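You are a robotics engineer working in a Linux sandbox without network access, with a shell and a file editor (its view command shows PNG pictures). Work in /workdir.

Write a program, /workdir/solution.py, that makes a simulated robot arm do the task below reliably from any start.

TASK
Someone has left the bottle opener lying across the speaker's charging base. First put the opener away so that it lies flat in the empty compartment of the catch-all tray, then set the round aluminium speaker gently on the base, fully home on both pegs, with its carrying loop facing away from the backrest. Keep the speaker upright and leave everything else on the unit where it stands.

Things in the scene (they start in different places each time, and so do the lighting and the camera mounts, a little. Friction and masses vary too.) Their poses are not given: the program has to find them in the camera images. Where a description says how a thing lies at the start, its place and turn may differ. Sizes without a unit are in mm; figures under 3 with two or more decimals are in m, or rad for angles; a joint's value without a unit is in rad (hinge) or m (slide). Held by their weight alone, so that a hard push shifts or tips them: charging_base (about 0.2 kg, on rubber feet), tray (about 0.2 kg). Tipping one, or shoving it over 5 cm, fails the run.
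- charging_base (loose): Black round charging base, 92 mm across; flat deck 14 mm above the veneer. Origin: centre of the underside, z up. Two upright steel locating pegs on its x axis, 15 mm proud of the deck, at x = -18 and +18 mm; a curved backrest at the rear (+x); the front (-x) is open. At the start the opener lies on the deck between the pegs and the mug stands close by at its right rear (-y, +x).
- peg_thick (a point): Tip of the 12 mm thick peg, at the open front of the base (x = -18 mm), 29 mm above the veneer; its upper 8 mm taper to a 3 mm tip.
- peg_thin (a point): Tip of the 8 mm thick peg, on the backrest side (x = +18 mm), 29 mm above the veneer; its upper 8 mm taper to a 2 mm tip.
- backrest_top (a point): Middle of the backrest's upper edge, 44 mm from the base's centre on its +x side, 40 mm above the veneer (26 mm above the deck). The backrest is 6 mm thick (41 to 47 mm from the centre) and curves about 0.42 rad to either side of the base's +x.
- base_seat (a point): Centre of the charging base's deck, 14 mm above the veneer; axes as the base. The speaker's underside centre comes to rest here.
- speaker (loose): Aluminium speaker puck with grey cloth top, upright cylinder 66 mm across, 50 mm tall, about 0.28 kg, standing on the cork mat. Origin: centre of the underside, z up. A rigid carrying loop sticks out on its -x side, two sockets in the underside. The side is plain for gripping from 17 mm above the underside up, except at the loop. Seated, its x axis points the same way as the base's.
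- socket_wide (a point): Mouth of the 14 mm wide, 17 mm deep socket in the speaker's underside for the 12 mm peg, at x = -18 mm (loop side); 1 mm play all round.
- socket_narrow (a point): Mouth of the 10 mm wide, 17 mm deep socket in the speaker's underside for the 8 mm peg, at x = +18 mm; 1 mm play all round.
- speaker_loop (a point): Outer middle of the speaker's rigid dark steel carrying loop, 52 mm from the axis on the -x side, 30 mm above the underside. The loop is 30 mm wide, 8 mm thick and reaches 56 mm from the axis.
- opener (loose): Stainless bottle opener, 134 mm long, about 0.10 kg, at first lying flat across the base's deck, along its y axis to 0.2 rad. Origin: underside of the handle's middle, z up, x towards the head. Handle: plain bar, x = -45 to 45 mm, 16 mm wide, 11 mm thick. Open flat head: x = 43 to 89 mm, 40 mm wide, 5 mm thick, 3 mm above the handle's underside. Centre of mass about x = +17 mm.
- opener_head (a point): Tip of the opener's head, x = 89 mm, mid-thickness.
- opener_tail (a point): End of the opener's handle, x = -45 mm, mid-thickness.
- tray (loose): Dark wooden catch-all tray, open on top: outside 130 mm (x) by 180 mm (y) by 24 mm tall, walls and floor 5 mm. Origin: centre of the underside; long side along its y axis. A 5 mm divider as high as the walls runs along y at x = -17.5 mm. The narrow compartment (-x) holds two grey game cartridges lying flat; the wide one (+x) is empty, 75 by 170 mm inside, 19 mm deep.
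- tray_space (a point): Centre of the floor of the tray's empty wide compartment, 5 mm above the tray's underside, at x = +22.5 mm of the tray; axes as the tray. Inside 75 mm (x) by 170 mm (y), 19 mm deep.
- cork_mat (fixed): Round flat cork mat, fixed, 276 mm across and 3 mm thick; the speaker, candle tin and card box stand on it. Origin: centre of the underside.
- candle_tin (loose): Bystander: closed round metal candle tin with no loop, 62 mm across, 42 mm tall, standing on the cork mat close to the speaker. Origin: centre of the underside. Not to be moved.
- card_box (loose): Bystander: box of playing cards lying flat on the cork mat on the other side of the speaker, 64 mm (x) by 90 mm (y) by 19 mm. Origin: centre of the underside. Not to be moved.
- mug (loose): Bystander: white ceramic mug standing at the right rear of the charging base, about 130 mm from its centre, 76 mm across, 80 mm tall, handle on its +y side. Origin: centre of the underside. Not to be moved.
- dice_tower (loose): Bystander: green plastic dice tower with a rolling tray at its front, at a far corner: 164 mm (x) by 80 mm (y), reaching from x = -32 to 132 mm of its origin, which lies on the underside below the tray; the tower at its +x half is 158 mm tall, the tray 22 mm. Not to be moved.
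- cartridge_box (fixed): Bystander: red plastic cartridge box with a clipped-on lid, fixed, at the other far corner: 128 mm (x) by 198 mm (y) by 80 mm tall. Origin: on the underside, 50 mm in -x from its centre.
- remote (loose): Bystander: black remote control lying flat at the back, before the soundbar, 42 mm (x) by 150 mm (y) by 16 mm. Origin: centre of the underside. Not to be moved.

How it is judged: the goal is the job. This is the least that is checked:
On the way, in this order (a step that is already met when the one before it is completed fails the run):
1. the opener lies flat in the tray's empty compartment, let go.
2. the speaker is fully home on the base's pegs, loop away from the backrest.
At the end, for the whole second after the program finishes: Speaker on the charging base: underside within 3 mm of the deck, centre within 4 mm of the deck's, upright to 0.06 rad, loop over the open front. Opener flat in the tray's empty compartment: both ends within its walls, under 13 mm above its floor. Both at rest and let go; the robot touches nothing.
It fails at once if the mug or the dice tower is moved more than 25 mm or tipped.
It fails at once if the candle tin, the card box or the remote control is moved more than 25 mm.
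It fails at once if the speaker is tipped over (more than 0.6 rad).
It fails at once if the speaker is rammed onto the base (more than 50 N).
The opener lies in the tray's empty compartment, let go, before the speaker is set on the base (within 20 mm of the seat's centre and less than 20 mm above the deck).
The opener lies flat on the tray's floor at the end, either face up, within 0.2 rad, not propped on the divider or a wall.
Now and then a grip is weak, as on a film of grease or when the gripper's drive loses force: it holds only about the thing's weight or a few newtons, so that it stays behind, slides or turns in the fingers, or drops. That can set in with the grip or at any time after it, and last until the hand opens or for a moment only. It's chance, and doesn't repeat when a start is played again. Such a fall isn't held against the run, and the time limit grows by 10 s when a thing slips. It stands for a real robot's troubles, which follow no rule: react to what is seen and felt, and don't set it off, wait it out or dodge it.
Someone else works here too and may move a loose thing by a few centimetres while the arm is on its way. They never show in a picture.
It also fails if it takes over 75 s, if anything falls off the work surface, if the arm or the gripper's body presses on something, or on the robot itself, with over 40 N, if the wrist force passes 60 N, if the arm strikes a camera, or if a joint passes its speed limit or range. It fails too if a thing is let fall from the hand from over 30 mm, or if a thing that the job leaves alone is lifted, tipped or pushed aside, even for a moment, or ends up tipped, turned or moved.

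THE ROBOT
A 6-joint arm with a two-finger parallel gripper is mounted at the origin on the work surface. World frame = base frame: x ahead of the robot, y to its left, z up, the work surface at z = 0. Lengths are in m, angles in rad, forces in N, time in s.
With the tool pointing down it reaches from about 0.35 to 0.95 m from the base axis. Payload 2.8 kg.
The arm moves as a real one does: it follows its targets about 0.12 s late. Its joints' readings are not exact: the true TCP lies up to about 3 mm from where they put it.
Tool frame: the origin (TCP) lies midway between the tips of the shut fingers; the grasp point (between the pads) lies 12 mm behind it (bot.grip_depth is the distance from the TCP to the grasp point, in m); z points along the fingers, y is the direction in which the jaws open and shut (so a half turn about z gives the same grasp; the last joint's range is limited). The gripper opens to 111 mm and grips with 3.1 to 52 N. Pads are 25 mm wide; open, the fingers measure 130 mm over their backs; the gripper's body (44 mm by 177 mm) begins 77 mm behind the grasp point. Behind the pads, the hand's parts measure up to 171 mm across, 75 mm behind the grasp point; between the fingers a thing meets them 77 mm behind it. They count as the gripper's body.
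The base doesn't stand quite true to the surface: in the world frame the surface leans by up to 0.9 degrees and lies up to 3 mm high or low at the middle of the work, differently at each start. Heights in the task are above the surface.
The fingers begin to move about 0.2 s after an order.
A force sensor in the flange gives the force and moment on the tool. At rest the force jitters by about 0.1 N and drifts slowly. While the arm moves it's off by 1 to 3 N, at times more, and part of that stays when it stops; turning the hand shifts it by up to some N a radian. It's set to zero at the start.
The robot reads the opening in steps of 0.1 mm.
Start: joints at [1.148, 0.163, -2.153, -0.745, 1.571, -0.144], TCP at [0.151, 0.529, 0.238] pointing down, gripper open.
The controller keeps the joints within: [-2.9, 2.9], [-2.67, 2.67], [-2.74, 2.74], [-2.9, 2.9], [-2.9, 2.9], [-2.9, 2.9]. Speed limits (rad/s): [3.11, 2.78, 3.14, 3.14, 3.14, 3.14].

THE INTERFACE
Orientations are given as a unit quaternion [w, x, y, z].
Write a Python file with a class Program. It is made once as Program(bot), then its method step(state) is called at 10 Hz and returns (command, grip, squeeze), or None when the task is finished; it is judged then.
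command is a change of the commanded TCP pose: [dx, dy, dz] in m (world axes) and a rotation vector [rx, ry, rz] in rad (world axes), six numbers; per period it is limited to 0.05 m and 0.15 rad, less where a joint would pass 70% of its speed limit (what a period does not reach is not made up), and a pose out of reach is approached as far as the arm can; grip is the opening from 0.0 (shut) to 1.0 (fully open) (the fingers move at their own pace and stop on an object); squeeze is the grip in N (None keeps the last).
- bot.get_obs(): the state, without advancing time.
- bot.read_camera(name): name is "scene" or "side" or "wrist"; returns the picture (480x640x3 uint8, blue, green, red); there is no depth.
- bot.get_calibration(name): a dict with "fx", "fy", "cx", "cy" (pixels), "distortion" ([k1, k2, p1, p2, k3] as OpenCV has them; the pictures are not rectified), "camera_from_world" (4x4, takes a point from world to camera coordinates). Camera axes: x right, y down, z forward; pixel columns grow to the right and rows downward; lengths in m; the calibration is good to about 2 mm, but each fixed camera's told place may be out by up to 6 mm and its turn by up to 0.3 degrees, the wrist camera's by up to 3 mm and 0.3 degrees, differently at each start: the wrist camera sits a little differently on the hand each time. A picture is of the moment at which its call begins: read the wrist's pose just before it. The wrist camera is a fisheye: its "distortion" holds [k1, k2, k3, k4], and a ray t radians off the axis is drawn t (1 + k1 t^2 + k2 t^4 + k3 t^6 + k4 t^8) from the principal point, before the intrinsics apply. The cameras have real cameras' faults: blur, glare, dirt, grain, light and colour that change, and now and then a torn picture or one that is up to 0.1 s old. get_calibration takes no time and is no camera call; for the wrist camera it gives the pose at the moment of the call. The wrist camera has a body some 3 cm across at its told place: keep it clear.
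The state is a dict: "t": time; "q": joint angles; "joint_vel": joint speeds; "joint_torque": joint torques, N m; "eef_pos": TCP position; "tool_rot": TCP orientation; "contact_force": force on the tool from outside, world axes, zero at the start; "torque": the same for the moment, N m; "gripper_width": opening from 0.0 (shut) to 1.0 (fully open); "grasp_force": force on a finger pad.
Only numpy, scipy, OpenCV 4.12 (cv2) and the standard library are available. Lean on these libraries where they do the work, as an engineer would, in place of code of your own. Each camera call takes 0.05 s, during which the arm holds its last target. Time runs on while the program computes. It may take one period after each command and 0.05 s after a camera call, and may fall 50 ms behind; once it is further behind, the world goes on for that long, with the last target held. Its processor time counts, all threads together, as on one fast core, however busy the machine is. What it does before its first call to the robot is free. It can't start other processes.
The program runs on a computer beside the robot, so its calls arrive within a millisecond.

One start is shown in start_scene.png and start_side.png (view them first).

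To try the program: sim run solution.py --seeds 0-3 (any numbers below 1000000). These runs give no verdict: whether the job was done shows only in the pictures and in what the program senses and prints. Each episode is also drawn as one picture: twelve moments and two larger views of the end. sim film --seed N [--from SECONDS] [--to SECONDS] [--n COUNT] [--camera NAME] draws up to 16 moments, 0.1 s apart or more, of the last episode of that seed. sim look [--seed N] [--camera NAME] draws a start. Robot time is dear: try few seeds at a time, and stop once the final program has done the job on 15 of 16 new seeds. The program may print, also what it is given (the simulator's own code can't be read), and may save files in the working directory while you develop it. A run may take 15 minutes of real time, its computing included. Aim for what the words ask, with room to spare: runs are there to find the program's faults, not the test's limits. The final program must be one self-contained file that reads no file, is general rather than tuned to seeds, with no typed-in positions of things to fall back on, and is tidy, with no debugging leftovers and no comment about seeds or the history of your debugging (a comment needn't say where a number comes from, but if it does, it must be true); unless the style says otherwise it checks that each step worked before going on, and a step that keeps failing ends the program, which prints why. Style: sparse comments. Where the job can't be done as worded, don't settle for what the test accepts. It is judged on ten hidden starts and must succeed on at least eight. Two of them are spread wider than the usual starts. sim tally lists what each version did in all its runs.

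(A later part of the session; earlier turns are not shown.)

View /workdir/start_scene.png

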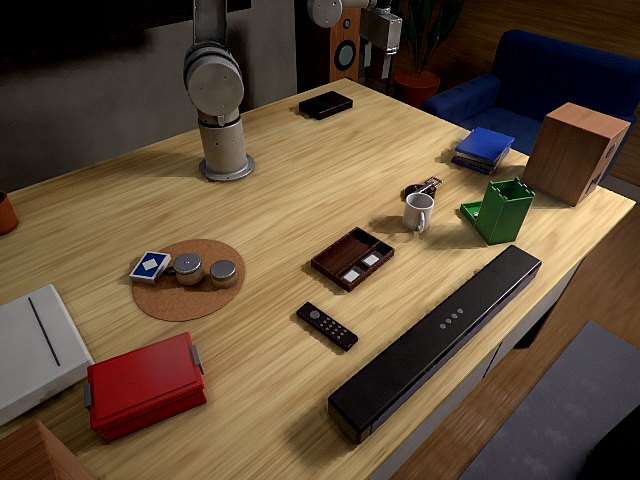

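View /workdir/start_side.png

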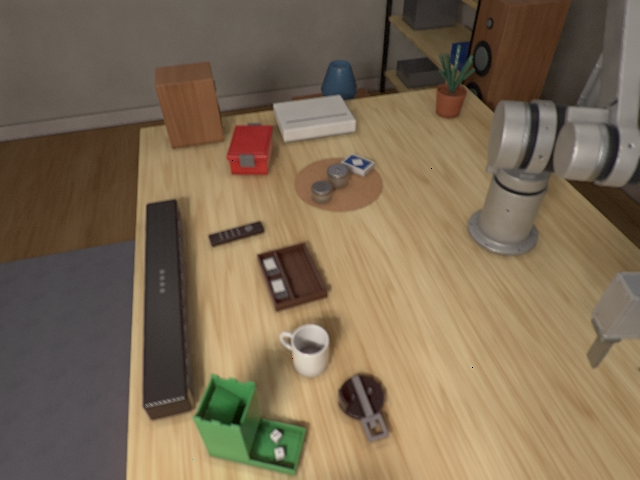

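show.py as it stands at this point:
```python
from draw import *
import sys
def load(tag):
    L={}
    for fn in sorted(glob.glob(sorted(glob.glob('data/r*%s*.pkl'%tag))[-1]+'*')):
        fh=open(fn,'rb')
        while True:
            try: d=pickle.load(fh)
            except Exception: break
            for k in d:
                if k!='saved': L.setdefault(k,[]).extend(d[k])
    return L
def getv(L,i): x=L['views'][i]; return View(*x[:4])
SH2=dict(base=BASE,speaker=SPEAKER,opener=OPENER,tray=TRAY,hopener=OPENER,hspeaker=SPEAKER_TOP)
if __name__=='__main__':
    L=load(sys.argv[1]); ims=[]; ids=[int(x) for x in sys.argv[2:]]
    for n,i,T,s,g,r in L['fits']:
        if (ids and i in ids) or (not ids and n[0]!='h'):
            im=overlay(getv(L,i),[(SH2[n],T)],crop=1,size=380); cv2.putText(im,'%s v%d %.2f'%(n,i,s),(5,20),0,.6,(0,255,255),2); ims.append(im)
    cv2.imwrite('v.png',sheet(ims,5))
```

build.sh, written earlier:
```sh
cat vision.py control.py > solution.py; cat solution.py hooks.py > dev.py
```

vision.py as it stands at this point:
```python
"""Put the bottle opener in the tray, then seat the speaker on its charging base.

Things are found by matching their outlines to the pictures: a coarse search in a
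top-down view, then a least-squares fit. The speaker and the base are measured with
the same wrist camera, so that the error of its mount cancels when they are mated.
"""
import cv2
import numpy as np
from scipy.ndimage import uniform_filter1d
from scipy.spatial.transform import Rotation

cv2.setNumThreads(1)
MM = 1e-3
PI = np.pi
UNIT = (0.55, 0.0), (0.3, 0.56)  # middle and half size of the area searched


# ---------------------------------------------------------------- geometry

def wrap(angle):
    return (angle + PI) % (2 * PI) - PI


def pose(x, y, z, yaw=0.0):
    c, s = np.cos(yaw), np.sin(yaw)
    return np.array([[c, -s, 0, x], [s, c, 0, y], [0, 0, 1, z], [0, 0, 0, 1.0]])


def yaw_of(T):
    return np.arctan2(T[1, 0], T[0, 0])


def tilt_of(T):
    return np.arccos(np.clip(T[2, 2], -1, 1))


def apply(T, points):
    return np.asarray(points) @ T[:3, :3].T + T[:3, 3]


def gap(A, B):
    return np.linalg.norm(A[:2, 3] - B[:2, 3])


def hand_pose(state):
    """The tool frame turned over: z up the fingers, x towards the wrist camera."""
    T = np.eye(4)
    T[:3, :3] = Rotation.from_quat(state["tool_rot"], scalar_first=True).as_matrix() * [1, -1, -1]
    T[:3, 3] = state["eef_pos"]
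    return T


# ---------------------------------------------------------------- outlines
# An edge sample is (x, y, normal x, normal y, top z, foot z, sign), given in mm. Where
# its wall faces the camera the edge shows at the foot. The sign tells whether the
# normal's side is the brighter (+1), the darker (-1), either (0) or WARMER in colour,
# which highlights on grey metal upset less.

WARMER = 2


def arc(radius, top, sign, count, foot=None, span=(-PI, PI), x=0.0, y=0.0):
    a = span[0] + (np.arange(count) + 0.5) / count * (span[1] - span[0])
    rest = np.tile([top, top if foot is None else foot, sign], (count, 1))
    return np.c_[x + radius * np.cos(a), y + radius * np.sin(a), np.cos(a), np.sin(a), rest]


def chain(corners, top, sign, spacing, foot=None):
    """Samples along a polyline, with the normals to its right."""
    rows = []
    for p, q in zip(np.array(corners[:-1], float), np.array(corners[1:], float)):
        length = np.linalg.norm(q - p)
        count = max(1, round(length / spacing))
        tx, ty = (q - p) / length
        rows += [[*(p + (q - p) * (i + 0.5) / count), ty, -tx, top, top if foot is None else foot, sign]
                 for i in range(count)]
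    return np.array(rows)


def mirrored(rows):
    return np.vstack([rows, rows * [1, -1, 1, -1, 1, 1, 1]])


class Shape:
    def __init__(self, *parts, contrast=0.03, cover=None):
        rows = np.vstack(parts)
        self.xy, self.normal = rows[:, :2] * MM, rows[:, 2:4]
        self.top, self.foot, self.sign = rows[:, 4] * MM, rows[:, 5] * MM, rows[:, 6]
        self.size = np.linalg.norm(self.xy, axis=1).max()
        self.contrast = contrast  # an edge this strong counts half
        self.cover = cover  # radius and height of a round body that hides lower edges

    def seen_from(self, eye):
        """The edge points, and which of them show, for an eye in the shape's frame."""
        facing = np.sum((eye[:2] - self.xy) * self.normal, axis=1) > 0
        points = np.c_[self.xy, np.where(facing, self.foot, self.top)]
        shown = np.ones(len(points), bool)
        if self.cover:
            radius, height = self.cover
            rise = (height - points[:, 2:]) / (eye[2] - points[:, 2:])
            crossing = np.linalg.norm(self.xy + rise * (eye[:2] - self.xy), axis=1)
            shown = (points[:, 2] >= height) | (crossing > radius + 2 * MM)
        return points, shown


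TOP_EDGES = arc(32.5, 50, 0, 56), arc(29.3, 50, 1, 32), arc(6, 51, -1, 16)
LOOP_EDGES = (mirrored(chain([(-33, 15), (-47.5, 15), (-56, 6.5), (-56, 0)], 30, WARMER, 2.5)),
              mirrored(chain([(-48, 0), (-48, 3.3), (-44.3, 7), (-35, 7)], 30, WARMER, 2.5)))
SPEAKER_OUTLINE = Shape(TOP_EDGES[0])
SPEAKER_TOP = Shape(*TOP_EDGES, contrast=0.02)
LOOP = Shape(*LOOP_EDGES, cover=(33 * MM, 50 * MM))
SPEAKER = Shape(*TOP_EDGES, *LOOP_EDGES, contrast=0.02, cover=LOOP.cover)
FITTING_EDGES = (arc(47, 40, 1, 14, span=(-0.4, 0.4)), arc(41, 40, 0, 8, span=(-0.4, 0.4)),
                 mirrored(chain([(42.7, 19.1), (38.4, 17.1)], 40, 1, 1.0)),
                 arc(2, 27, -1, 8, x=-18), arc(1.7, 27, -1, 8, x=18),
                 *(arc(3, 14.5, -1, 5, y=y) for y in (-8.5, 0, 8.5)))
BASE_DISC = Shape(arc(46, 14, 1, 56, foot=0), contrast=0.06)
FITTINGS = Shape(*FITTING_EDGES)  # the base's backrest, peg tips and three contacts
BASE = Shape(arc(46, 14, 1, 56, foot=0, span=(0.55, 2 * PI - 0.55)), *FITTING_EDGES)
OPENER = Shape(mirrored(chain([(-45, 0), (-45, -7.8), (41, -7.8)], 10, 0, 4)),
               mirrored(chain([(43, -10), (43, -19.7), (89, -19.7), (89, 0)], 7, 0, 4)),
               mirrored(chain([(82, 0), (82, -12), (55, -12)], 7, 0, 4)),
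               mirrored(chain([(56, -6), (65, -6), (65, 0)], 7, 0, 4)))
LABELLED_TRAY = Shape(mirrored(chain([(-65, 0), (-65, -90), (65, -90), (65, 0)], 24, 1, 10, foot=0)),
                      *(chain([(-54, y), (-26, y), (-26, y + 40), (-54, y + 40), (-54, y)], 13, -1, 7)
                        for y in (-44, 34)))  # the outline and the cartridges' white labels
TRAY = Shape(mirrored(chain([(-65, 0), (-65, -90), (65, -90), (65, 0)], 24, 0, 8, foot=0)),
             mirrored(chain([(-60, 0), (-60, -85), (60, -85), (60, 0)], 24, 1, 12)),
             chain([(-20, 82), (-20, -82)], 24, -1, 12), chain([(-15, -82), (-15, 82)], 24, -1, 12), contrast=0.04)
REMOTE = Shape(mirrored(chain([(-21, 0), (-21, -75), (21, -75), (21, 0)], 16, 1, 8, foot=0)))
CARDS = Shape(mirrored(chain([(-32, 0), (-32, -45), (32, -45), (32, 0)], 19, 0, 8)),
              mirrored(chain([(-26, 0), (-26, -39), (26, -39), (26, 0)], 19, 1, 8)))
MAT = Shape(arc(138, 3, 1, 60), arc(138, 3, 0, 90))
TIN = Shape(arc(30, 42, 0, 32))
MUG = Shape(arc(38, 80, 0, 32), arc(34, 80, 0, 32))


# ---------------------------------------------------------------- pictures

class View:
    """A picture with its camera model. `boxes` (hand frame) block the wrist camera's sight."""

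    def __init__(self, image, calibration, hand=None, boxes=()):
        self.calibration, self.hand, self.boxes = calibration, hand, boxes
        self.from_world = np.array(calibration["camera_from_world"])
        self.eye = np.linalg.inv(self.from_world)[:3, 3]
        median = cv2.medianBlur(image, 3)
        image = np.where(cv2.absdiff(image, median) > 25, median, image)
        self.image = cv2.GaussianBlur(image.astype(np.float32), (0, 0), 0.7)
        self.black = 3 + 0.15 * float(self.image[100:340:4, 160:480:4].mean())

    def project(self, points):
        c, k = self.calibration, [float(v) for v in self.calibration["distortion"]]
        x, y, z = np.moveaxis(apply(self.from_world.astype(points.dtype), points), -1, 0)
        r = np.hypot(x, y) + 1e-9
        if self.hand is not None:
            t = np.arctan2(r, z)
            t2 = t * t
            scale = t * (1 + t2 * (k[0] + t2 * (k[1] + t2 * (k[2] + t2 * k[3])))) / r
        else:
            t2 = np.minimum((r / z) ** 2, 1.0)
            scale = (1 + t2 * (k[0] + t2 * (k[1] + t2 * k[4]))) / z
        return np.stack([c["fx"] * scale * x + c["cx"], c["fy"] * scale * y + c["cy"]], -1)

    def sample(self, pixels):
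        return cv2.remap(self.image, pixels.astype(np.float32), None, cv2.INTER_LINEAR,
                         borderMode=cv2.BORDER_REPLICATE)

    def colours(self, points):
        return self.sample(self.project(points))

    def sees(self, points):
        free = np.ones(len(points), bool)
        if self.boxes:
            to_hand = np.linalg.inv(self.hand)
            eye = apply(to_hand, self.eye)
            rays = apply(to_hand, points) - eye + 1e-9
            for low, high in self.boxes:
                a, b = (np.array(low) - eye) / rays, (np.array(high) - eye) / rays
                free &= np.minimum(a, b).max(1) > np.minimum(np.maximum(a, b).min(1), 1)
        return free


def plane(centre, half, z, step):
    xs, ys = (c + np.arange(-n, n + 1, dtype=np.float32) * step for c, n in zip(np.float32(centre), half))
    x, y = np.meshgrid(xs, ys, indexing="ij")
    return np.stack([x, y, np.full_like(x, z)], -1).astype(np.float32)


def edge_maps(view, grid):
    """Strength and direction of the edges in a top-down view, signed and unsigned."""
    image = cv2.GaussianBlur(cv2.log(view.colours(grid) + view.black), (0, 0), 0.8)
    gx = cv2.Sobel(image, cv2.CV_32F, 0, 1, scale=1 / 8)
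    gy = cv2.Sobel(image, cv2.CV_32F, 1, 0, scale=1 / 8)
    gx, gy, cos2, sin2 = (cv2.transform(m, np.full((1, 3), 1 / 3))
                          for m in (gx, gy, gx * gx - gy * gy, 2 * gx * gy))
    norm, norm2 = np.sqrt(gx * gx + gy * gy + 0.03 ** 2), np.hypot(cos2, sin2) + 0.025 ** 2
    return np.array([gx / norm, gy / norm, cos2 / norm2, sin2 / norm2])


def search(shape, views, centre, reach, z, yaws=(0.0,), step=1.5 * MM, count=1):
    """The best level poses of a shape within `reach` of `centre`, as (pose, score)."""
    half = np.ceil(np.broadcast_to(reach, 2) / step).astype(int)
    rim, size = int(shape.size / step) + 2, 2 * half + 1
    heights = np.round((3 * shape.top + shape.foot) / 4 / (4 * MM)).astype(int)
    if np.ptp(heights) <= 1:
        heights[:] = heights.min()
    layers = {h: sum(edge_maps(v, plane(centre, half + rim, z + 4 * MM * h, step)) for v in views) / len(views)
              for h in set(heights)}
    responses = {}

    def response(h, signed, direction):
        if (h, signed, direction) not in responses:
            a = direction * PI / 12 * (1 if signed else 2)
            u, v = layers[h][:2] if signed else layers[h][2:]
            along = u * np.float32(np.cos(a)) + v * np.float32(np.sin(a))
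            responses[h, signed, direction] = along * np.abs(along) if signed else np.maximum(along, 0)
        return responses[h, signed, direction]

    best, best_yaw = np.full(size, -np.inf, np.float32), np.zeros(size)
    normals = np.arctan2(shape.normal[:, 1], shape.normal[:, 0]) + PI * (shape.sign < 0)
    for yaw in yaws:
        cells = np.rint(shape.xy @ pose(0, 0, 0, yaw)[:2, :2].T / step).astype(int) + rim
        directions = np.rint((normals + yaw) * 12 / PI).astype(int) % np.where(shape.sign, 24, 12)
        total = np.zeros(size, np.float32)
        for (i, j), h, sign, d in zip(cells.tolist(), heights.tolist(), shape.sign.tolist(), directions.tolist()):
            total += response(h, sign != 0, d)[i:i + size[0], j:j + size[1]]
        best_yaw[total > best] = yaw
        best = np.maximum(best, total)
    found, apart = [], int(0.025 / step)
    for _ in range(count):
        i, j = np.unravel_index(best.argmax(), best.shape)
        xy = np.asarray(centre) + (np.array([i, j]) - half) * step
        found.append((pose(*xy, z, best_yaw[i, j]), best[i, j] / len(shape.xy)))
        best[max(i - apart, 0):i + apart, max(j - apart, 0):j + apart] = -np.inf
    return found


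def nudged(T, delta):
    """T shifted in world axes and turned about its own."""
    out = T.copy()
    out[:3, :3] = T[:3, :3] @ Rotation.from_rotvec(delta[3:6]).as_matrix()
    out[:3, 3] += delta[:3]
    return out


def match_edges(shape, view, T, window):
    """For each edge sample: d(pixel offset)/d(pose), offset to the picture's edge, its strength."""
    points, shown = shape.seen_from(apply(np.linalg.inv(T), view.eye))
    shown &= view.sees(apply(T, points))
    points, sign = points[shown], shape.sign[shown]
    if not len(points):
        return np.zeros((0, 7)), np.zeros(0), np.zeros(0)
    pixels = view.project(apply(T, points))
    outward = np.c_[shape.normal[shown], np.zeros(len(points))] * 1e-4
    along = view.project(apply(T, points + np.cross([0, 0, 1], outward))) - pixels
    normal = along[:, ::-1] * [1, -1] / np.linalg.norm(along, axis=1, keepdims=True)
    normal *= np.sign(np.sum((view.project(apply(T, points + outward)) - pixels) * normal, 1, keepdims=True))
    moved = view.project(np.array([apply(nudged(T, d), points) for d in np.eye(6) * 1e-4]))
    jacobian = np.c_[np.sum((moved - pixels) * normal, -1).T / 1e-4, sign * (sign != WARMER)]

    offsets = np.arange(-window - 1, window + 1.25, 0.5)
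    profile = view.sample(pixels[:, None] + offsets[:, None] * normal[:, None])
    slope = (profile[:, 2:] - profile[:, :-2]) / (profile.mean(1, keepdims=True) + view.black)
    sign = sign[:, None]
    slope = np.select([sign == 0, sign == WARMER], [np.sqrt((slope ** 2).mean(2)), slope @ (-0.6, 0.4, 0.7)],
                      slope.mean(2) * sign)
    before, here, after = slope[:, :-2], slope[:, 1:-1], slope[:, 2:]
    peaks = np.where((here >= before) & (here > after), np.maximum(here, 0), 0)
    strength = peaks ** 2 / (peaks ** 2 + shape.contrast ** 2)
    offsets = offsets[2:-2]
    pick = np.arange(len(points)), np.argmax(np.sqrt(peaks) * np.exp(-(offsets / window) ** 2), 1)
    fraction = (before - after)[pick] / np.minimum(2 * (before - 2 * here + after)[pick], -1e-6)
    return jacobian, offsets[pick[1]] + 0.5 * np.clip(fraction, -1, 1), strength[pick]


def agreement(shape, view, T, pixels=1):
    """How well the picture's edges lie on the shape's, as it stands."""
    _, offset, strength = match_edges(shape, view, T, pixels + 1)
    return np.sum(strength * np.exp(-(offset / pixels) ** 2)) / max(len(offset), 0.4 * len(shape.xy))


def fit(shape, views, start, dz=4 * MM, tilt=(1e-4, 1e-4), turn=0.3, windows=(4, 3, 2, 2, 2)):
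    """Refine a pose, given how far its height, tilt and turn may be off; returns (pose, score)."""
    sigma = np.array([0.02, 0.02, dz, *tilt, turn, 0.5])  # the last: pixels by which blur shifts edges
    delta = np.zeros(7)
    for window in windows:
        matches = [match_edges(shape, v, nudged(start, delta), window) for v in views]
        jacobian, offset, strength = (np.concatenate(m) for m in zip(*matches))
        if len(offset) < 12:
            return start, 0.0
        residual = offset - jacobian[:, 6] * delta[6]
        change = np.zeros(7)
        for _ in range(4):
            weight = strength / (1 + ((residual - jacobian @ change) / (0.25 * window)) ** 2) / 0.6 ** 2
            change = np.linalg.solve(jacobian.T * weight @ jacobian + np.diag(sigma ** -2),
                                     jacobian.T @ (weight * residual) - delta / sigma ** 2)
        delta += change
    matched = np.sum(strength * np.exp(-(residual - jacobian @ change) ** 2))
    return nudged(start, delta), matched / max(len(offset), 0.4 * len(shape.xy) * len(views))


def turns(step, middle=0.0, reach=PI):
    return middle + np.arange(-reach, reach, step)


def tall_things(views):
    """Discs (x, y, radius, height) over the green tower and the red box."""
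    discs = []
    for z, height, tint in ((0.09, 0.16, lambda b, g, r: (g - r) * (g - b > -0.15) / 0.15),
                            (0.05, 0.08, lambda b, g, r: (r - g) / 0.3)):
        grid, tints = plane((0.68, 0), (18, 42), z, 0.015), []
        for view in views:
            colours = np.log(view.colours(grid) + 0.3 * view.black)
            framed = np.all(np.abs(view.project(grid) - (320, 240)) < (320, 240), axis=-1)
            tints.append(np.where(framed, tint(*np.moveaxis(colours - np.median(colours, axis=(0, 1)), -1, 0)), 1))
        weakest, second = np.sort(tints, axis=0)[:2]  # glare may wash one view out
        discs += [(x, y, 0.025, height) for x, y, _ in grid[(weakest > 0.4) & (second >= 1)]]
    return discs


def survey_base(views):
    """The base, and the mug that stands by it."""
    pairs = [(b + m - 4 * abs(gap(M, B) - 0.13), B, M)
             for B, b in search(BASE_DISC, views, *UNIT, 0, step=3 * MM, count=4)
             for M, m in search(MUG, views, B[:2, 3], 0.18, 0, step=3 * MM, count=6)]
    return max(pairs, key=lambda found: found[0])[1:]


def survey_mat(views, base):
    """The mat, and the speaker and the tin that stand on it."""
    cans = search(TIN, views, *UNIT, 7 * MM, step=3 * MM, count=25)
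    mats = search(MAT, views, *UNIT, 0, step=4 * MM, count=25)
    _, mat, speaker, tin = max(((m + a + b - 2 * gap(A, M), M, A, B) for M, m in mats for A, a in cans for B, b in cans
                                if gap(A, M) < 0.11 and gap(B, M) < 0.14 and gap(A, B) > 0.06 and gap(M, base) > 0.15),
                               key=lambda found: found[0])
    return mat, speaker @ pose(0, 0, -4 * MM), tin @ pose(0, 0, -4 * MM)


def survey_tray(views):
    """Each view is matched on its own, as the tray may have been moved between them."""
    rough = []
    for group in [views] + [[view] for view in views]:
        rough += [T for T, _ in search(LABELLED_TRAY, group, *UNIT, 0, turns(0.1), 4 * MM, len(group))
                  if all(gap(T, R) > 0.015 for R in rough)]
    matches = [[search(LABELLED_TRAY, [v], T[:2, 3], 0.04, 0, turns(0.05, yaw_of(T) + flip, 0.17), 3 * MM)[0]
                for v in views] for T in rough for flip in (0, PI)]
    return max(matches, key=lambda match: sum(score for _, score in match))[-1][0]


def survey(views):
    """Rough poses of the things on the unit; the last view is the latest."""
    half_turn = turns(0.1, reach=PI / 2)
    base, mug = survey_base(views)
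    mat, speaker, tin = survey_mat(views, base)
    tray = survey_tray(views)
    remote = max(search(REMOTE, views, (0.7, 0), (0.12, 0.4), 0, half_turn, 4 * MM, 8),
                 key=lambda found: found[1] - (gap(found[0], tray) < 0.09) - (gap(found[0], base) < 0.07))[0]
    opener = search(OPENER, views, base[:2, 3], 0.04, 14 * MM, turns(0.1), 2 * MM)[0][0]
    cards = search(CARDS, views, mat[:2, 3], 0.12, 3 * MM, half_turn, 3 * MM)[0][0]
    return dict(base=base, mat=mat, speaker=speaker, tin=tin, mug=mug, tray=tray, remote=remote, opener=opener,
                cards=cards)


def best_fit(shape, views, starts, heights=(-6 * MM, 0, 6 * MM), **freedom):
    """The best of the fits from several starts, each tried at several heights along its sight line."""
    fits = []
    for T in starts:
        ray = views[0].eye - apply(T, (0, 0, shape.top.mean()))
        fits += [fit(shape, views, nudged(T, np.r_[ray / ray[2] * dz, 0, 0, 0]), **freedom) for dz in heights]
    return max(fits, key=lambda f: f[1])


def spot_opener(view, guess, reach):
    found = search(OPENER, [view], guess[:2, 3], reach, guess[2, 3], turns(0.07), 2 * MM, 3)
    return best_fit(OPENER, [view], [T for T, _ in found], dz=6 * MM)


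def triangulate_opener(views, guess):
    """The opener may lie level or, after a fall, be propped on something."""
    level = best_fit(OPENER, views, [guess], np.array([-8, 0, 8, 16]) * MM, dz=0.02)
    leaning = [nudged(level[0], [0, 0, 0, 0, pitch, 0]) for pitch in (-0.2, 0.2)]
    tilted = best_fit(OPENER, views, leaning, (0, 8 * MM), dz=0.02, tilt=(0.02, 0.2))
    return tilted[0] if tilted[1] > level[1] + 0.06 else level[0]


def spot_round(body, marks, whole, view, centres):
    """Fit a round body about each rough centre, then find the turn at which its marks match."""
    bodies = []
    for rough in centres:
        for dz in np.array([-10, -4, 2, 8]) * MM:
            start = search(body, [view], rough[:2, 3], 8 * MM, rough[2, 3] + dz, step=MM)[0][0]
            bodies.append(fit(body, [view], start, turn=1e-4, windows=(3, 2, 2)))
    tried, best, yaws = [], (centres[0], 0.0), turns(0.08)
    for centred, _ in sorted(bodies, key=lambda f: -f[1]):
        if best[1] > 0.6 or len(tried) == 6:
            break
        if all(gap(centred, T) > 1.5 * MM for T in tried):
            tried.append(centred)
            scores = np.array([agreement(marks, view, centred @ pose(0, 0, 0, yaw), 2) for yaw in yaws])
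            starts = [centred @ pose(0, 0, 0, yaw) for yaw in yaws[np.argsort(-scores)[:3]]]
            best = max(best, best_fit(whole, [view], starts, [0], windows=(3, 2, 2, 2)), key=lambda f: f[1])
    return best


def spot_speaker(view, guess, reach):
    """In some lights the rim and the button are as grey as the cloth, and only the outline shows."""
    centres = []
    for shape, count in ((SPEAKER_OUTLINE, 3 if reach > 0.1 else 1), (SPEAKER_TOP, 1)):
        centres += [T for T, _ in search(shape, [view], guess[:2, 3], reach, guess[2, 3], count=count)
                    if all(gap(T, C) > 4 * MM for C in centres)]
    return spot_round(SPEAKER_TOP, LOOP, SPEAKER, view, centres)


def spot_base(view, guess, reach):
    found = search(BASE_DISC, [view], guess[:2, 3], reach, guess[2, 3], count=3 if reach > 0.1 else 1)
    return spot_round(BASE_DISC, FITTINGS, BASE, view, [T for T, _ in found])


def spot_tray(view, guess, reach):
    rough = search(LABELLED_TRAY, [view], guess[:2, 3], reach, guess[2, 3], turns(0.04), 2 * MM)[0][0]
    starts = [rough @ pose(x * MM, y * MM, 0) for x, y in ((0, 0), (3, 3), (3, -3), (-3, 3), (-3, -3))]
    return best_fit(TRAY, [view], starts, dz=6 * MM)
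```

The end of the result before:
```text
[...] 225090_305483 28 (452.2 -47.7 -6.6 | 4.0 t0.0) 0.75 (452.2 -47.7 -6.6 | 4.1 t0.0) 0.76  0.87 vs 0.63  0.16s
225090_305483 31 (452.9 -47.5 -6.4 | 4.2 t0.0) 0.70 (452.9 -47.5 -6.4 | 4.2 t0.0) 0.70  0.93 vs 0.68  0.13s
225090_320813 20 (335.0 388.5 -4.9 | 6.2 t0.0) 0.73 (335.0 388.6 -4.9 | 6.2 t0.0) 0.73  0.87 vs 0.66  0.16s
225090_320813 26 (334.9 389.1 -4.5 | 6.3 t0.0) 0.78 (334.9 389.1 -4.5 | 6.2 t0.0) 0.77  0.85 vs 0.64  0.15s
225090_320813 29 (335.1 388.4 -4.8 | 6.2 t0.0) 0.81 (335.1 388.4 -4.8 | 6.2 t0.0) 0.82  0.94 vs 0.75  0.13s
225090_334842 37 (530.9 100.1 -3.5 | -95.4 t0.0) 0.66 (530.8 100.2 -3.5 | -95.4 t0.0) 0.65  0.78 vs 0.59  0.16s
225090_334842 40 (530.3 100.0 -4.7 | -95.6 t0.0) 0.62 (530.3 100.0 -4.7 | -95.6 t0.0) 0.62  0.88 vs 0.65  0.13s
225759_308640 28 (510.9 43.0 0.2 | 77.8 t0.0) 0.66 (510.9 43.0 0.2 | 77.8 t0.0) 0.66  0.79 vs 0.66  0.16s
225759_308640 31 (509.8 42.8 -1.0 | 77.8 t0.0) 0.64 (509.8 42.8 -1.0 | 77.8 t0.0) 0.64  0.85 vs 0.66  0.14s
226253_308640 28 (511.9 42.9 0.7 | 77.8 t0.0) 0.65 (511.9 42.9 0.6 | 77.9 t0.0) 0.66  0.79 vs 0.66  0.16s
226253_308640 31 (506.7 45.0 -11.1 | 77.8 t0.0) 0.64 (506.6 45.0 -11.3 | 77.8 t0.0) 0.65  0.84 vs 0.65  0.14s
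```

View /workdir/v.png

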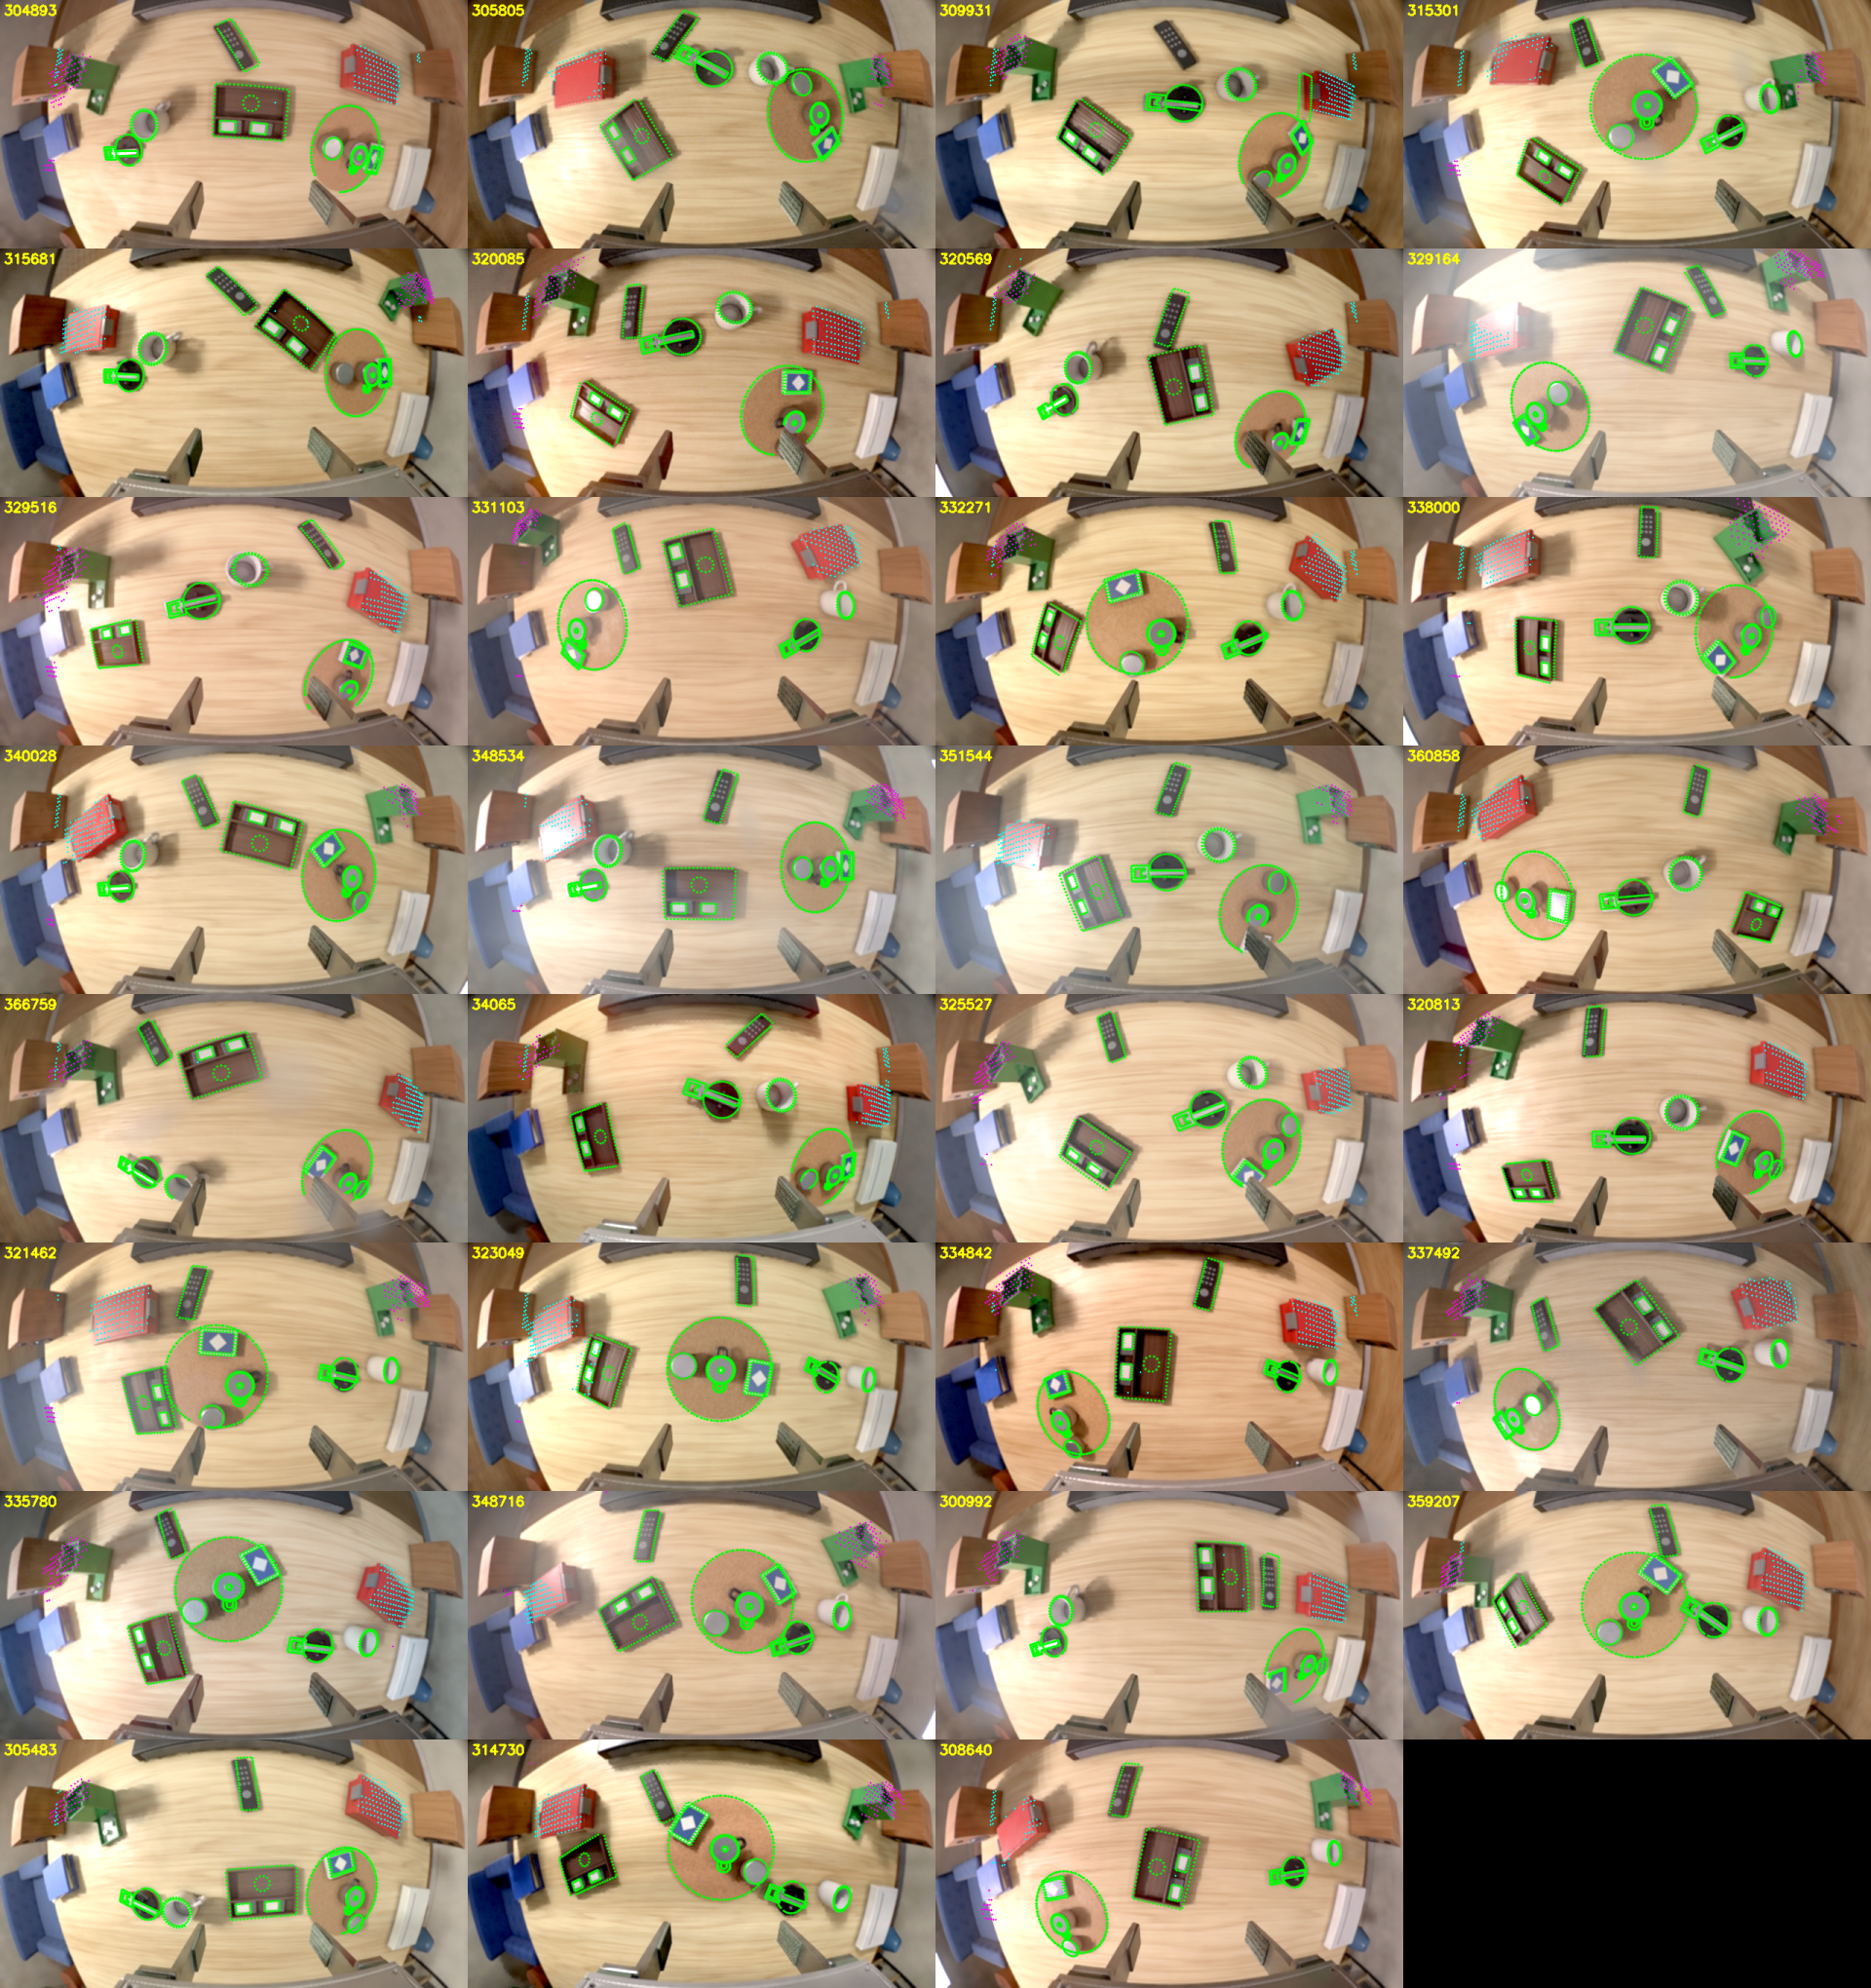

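```bash
cd /workdir && python3 - <<'E'
s=open('vision.py').read()
s=s.replace('''        discs += [(x, y, 0.025, height) for x, y, _ in grid[(weakest > 0.4) & (second >= 1)]]
''','''        hull = binary_opening((weakest > 0.4) & (second >= 1), np.ones((2, 2)))
        discs += [(x, y, 0.025, height) for x, y, _ in grid[hull]]
''').replace('import uniform_filter1d','import binary_opening, uniform_filter1d')
open('vision.py','w').write(s)
E
sh build.sh; python3 - <<'E'
from show import *
S=pickle.load(open('svall.pkl','rb'))
for k,R in S.items():
    vs=[View(*x) for x in R]; F=survey(vs); a=np.array(tall_things(vs))
    print(k,(a[:,3]>.1).sum(),(a[:,3]<.1).sum(),[int(1e3*np.linalg.norm(a[:,:2]-F[n][:2,3],axis=1).min()) for n in('tray','base','speaker')],end=' | ')
E
cat dev.py > dev_lost.py; cat >> dev_lost.py <<'E'
_sv=survey; _c=[0]
def survey(v):
    F=_sv(v); _c[0]+=1
    if _c[0]==1: F['tray']=pose(0.42,0.0,0,0.3)
    print('survey',{k:_f(F[k]) for k in ('tray','speaker','mug','tin')})
    return F
E
sim run dev.py --seeds 208 | grep -v drawn; sim run dev_lost.py --seeds 208 | grep -v drawn
```

```text
304893 85 126 [271, 195, 175] | 305805 36 62 [137, 256, 169] | 309931 61 140 [226, 371, 187] | 315301 59 67 [257, 236, 281] | 315681 80 115 [261, 120, 199] | 320085 89 131 [226, 263, 191] | 320569 42 151 [319, 287, 191] | 329164 86 60 [334, 195, 203] | 329516 116 110 [176, 279, 218] | 331103 52 118 [277, 172, 372] | 332271 70 129 [239, 243, 394] | 338000 82 126 [214, 278, 188] | 340028 52 119 [344, 128, 211] | 348534 86 46 [317, 115, 209] | 351544 48 107 [193, 317, 312] | 360858 58 132 [302, 369, 221] | 366759 46 117 [280, 319, 258] | 34065 30 145 [228, 392, 187] | 325527 84 107 [325, 322, 189] | 320813 71 102 [192, 377, 218] | 321462 89 97 [192, 212, 260] | 323049 56 142 [123, 187, 373] | 334842 83 124 [313, 97, 352] | 337492 75 110 [272, 118, 322] | 335780 77 124 [288, 181, 343] | 348716 76 88 [211, 224, 249] | 300992 77 105 [240, 227, 151] | 359207 63 113 [147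, 151, 329] | 305483 63 118 [344, 301, 225] | 314730 89 103 [106, 305, 365] | 308640 52 30 [364, 283, 217] | seed 208: ran (37.63 s, 2.03 s of it while the program computed)
  peaks (forces smoothed over 0.04 s; joint_speed as a share of its limit): {'wrist_N': 18.87, 'joint_speed': 0.5}
  printed:
    log 227431_320085
    5.8 spot opener v3 (606.9 95.1 14.8 | 97.8 t0.0) 0.60
    5.8 spot base v3 (609.2 82.7 -1.0 | 2.8 t0.0) 0.65
    7.3 confirm opener v4 True (608.0 93.2 14.4 | 97.9 t0.0) 0.62 -> (607.4 94.3 15.2 | 97.9 t0.0)
    9.7 lower False z 20.1 (expected 19.7) peak [1.1 1.1 1.1]
    10.4 grip opener v5 (-19.1 -1.3 -4.9 | -0.6 t0.0) (-18.7 -1.3 -4.9 | -0.5 t1.0) w15.7
    13.5 spot tray v18 (409.5 342.9 -4.3 | 147.8 t0.0) 0.69
    14.8 confirm tray v19 True (410.4 343.0 -5.2 | 147.9 t0.0) 0.60 -> (409.8 343.0 -4.5 | 147.7 t0.0)
    17.3 lower True z 13.4 (expected 5.3) peak [ 4.   3.1 20.4]
    19.4 spot opener v21 (380.4 337.1 7.4 | 57.3 t0.0) 0.71
    19.4 spot tray v21 (409.2 342.2 -6.2 | 147.7 t0.0) 0.62
    21.9 spot speaker v22 (400.7 -222.8 0.8 | -77.9 t0.0) 0.77
    23.5 confirm speaker v23 True (400.0 -220.9 0.9 | -77.4 t0.0) 0.66 -> (400.7 -222.6 3.7 | -78.3 t0.0)
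    24.7 lower False z 29.8 (expected 30.7) peak [1.5 1.2 1.2]
    25.4 grip speaker v24 (-0.6 -1.6 -27.1 | -0.4 t0.1) (-0.8 -1.5 -27.5 | -0.4 t0.1) w65.5
    29.4 spot base v43 (609.3 80.1 -1.5 | 2.1 t0.0) 0.69
    30.6 confirm base v44 True (608.1 79.7 -2.1 | 1.3 t0.0) 0.64 -> (609.2 79.8 1.0 | 2.3 t0.0)
    33.9 lower True z 44.2 (expected 42.1) peak [2.9 2.3 6.7]
    34.0 TRACK speaker v46 True True 3.0mm 0.000 0.44
    36.2 spot speaker v47 (609.5 79.3 16.3 | 2.2 t0.0) 0.73
    36.2 seated True (-0.1 0.3 2.3 | -0.4 t0.0)
    Done: the opener is in the tray and the speaker is on its base.
1 run
seed 208: ran (64.34 s, 4.14 s of it while the program computed)
  peaks (forces smoothed over 0.04 s; joint_speed as a share of its limit): {'wrist_N': 27.43, 'joint_speed': 0.39}
  printed:
    log 227505_320085
    survey {'tray': '(420.0 0.0 0.0 | 17.2 t0.0)', 'speaker': '(400.0 -219.0 3.0 | 0.0 t0.0)', 'mug': '(673.0 -42.0 0.0 | 0.0 t0.0)', 'tin': '(316.0 -216.0 3.0 | 0.0 t0.0)'}
    5.8 spot opener v3 (607.0 94.8 15.3 | 98.0 t0.0) 0.60
    5.8 spot base v3 (609.3 82.9 0.1 | 2.2 t0.0) 0.66
    7.2 confirm opener v4 True (607.8 93.1 14.3 | 97.9 t0.0) 0.62 -> (607.2 94.2 16.6 | 97.9 t0.0)
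    9.5 lower False z 21.8 (expected 21.1) peak [1.  1.  1.2]
    10.2 grip opener v5 (-17.5 -0.8 -5.3 | -0.8 t0.1) (-17.3 -0.9 -5.3 | -0.7 t0.6) w15.7
    13.0 spot tray v16 (447.6 -55.3 1.0 | -173.0 t0.0) 0.10
    14.8 spot tray v23 (546.5 -141.9 -1.2 | 104.0 t0.0) 0.15
    14.8 s: the tray can't be made out
    20.0 lower True z 9.8 (expected 7.8) peak [ 2.7  1.6 10. ]
    survey {'tray': '(413.0 344.0 0.0 | 148.3 t0.0)', 'speaker': '(400.0 -219.0 3.0 | 0.0 t0.0)', 'mug': '(673.0 -45.0 0.0 | 0.0 t0.0)', 'tin': '(310.0 -222.0 3.0 | 0.0 t0.0)'}
    29.3 spot opener v27 (503.3 163.9 0.6 | 135.8 t0.0) 0.75
    30.7 confirm opener v28 True (504.5 162.2 2.6 | 135.3 t0.0) 0.65 -> (504.0 163.0 3.8 | 135.7 t0.0)
    34.1 lower True z 4.4 (expected 8.3) peak [15.9  4.5 22. ]
    34.9 grip opener v29 (-18.4 -0.5 -1.7 | -0.7 t0.1) (-17.6 -0.7 -3.1 | -0.2 t3.2) w15.8
    38.6 spot tray v46 (409.2 343.3 -3.8 | 147.8 t0.0) 0.67
    39.8 confirm tray v47 True (410.4 343.1 -5.2 | 147.8 t0.0) 0.59 -> (409.4 343.4 -4.0 | 147.8 t0.0)
    42.4 lower True z 13.9 (expected 2.7) peak [ 3.1  1.9 22.6]
    44.4 spot opener v49 (381.2 337.4 7.5 | 57.7 t0.0) 0.73
    44.4 spot tray v49 (409.2 342.3 -6.4 | 147.7 t0.0) 0.65
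    47.0 spot speaker v50 (400.6 -222.9 0.8 | -77.9 t0.0) 0.76
    48.3 spot speaker v51 (400.2 -222.1 0.7 | -78.3 t0.0) 0.75
    49.6 confirm speaker v52 True (399.5 -221.5 1.0 | -77.5 t0.0) 0.70 -> (400.0 -222.0 2.3 | -78.7 t0.0)
    50.9 lower False z 28.5 (expected 29.3) peak [0.7 0.7 1.1]
    51.5 grip speaker v53 (-1.1 -1.8 -27.2 | -0.4 t0.0) (-0.7 -1.6 -26.5 | -0.4 t0.1) w65.5
    55.6 spot base v73 (609.3 79.9 -0.6 | 2.2 t0.0) 0.73
    56.8 confirm base v74 True (607.8 79.1 -1.3 | 1.8 t0.0) 0.62 -> (609.2 79.7 1.5 | 2.4 t0.0)
    60.6 lower True z 41.8 (expected 42.8) peak [11.4  2.4 15.9]
    63.0 spot speaker v77 (610.1 78.9 16.4 | 2.7 t0.0) 0.74
    63.0 seated True (-0.3 -0.5 2.2 | -0.2 t0.0)
    Done: the opener is in the tray and the speaker is on its base.
1 run
```

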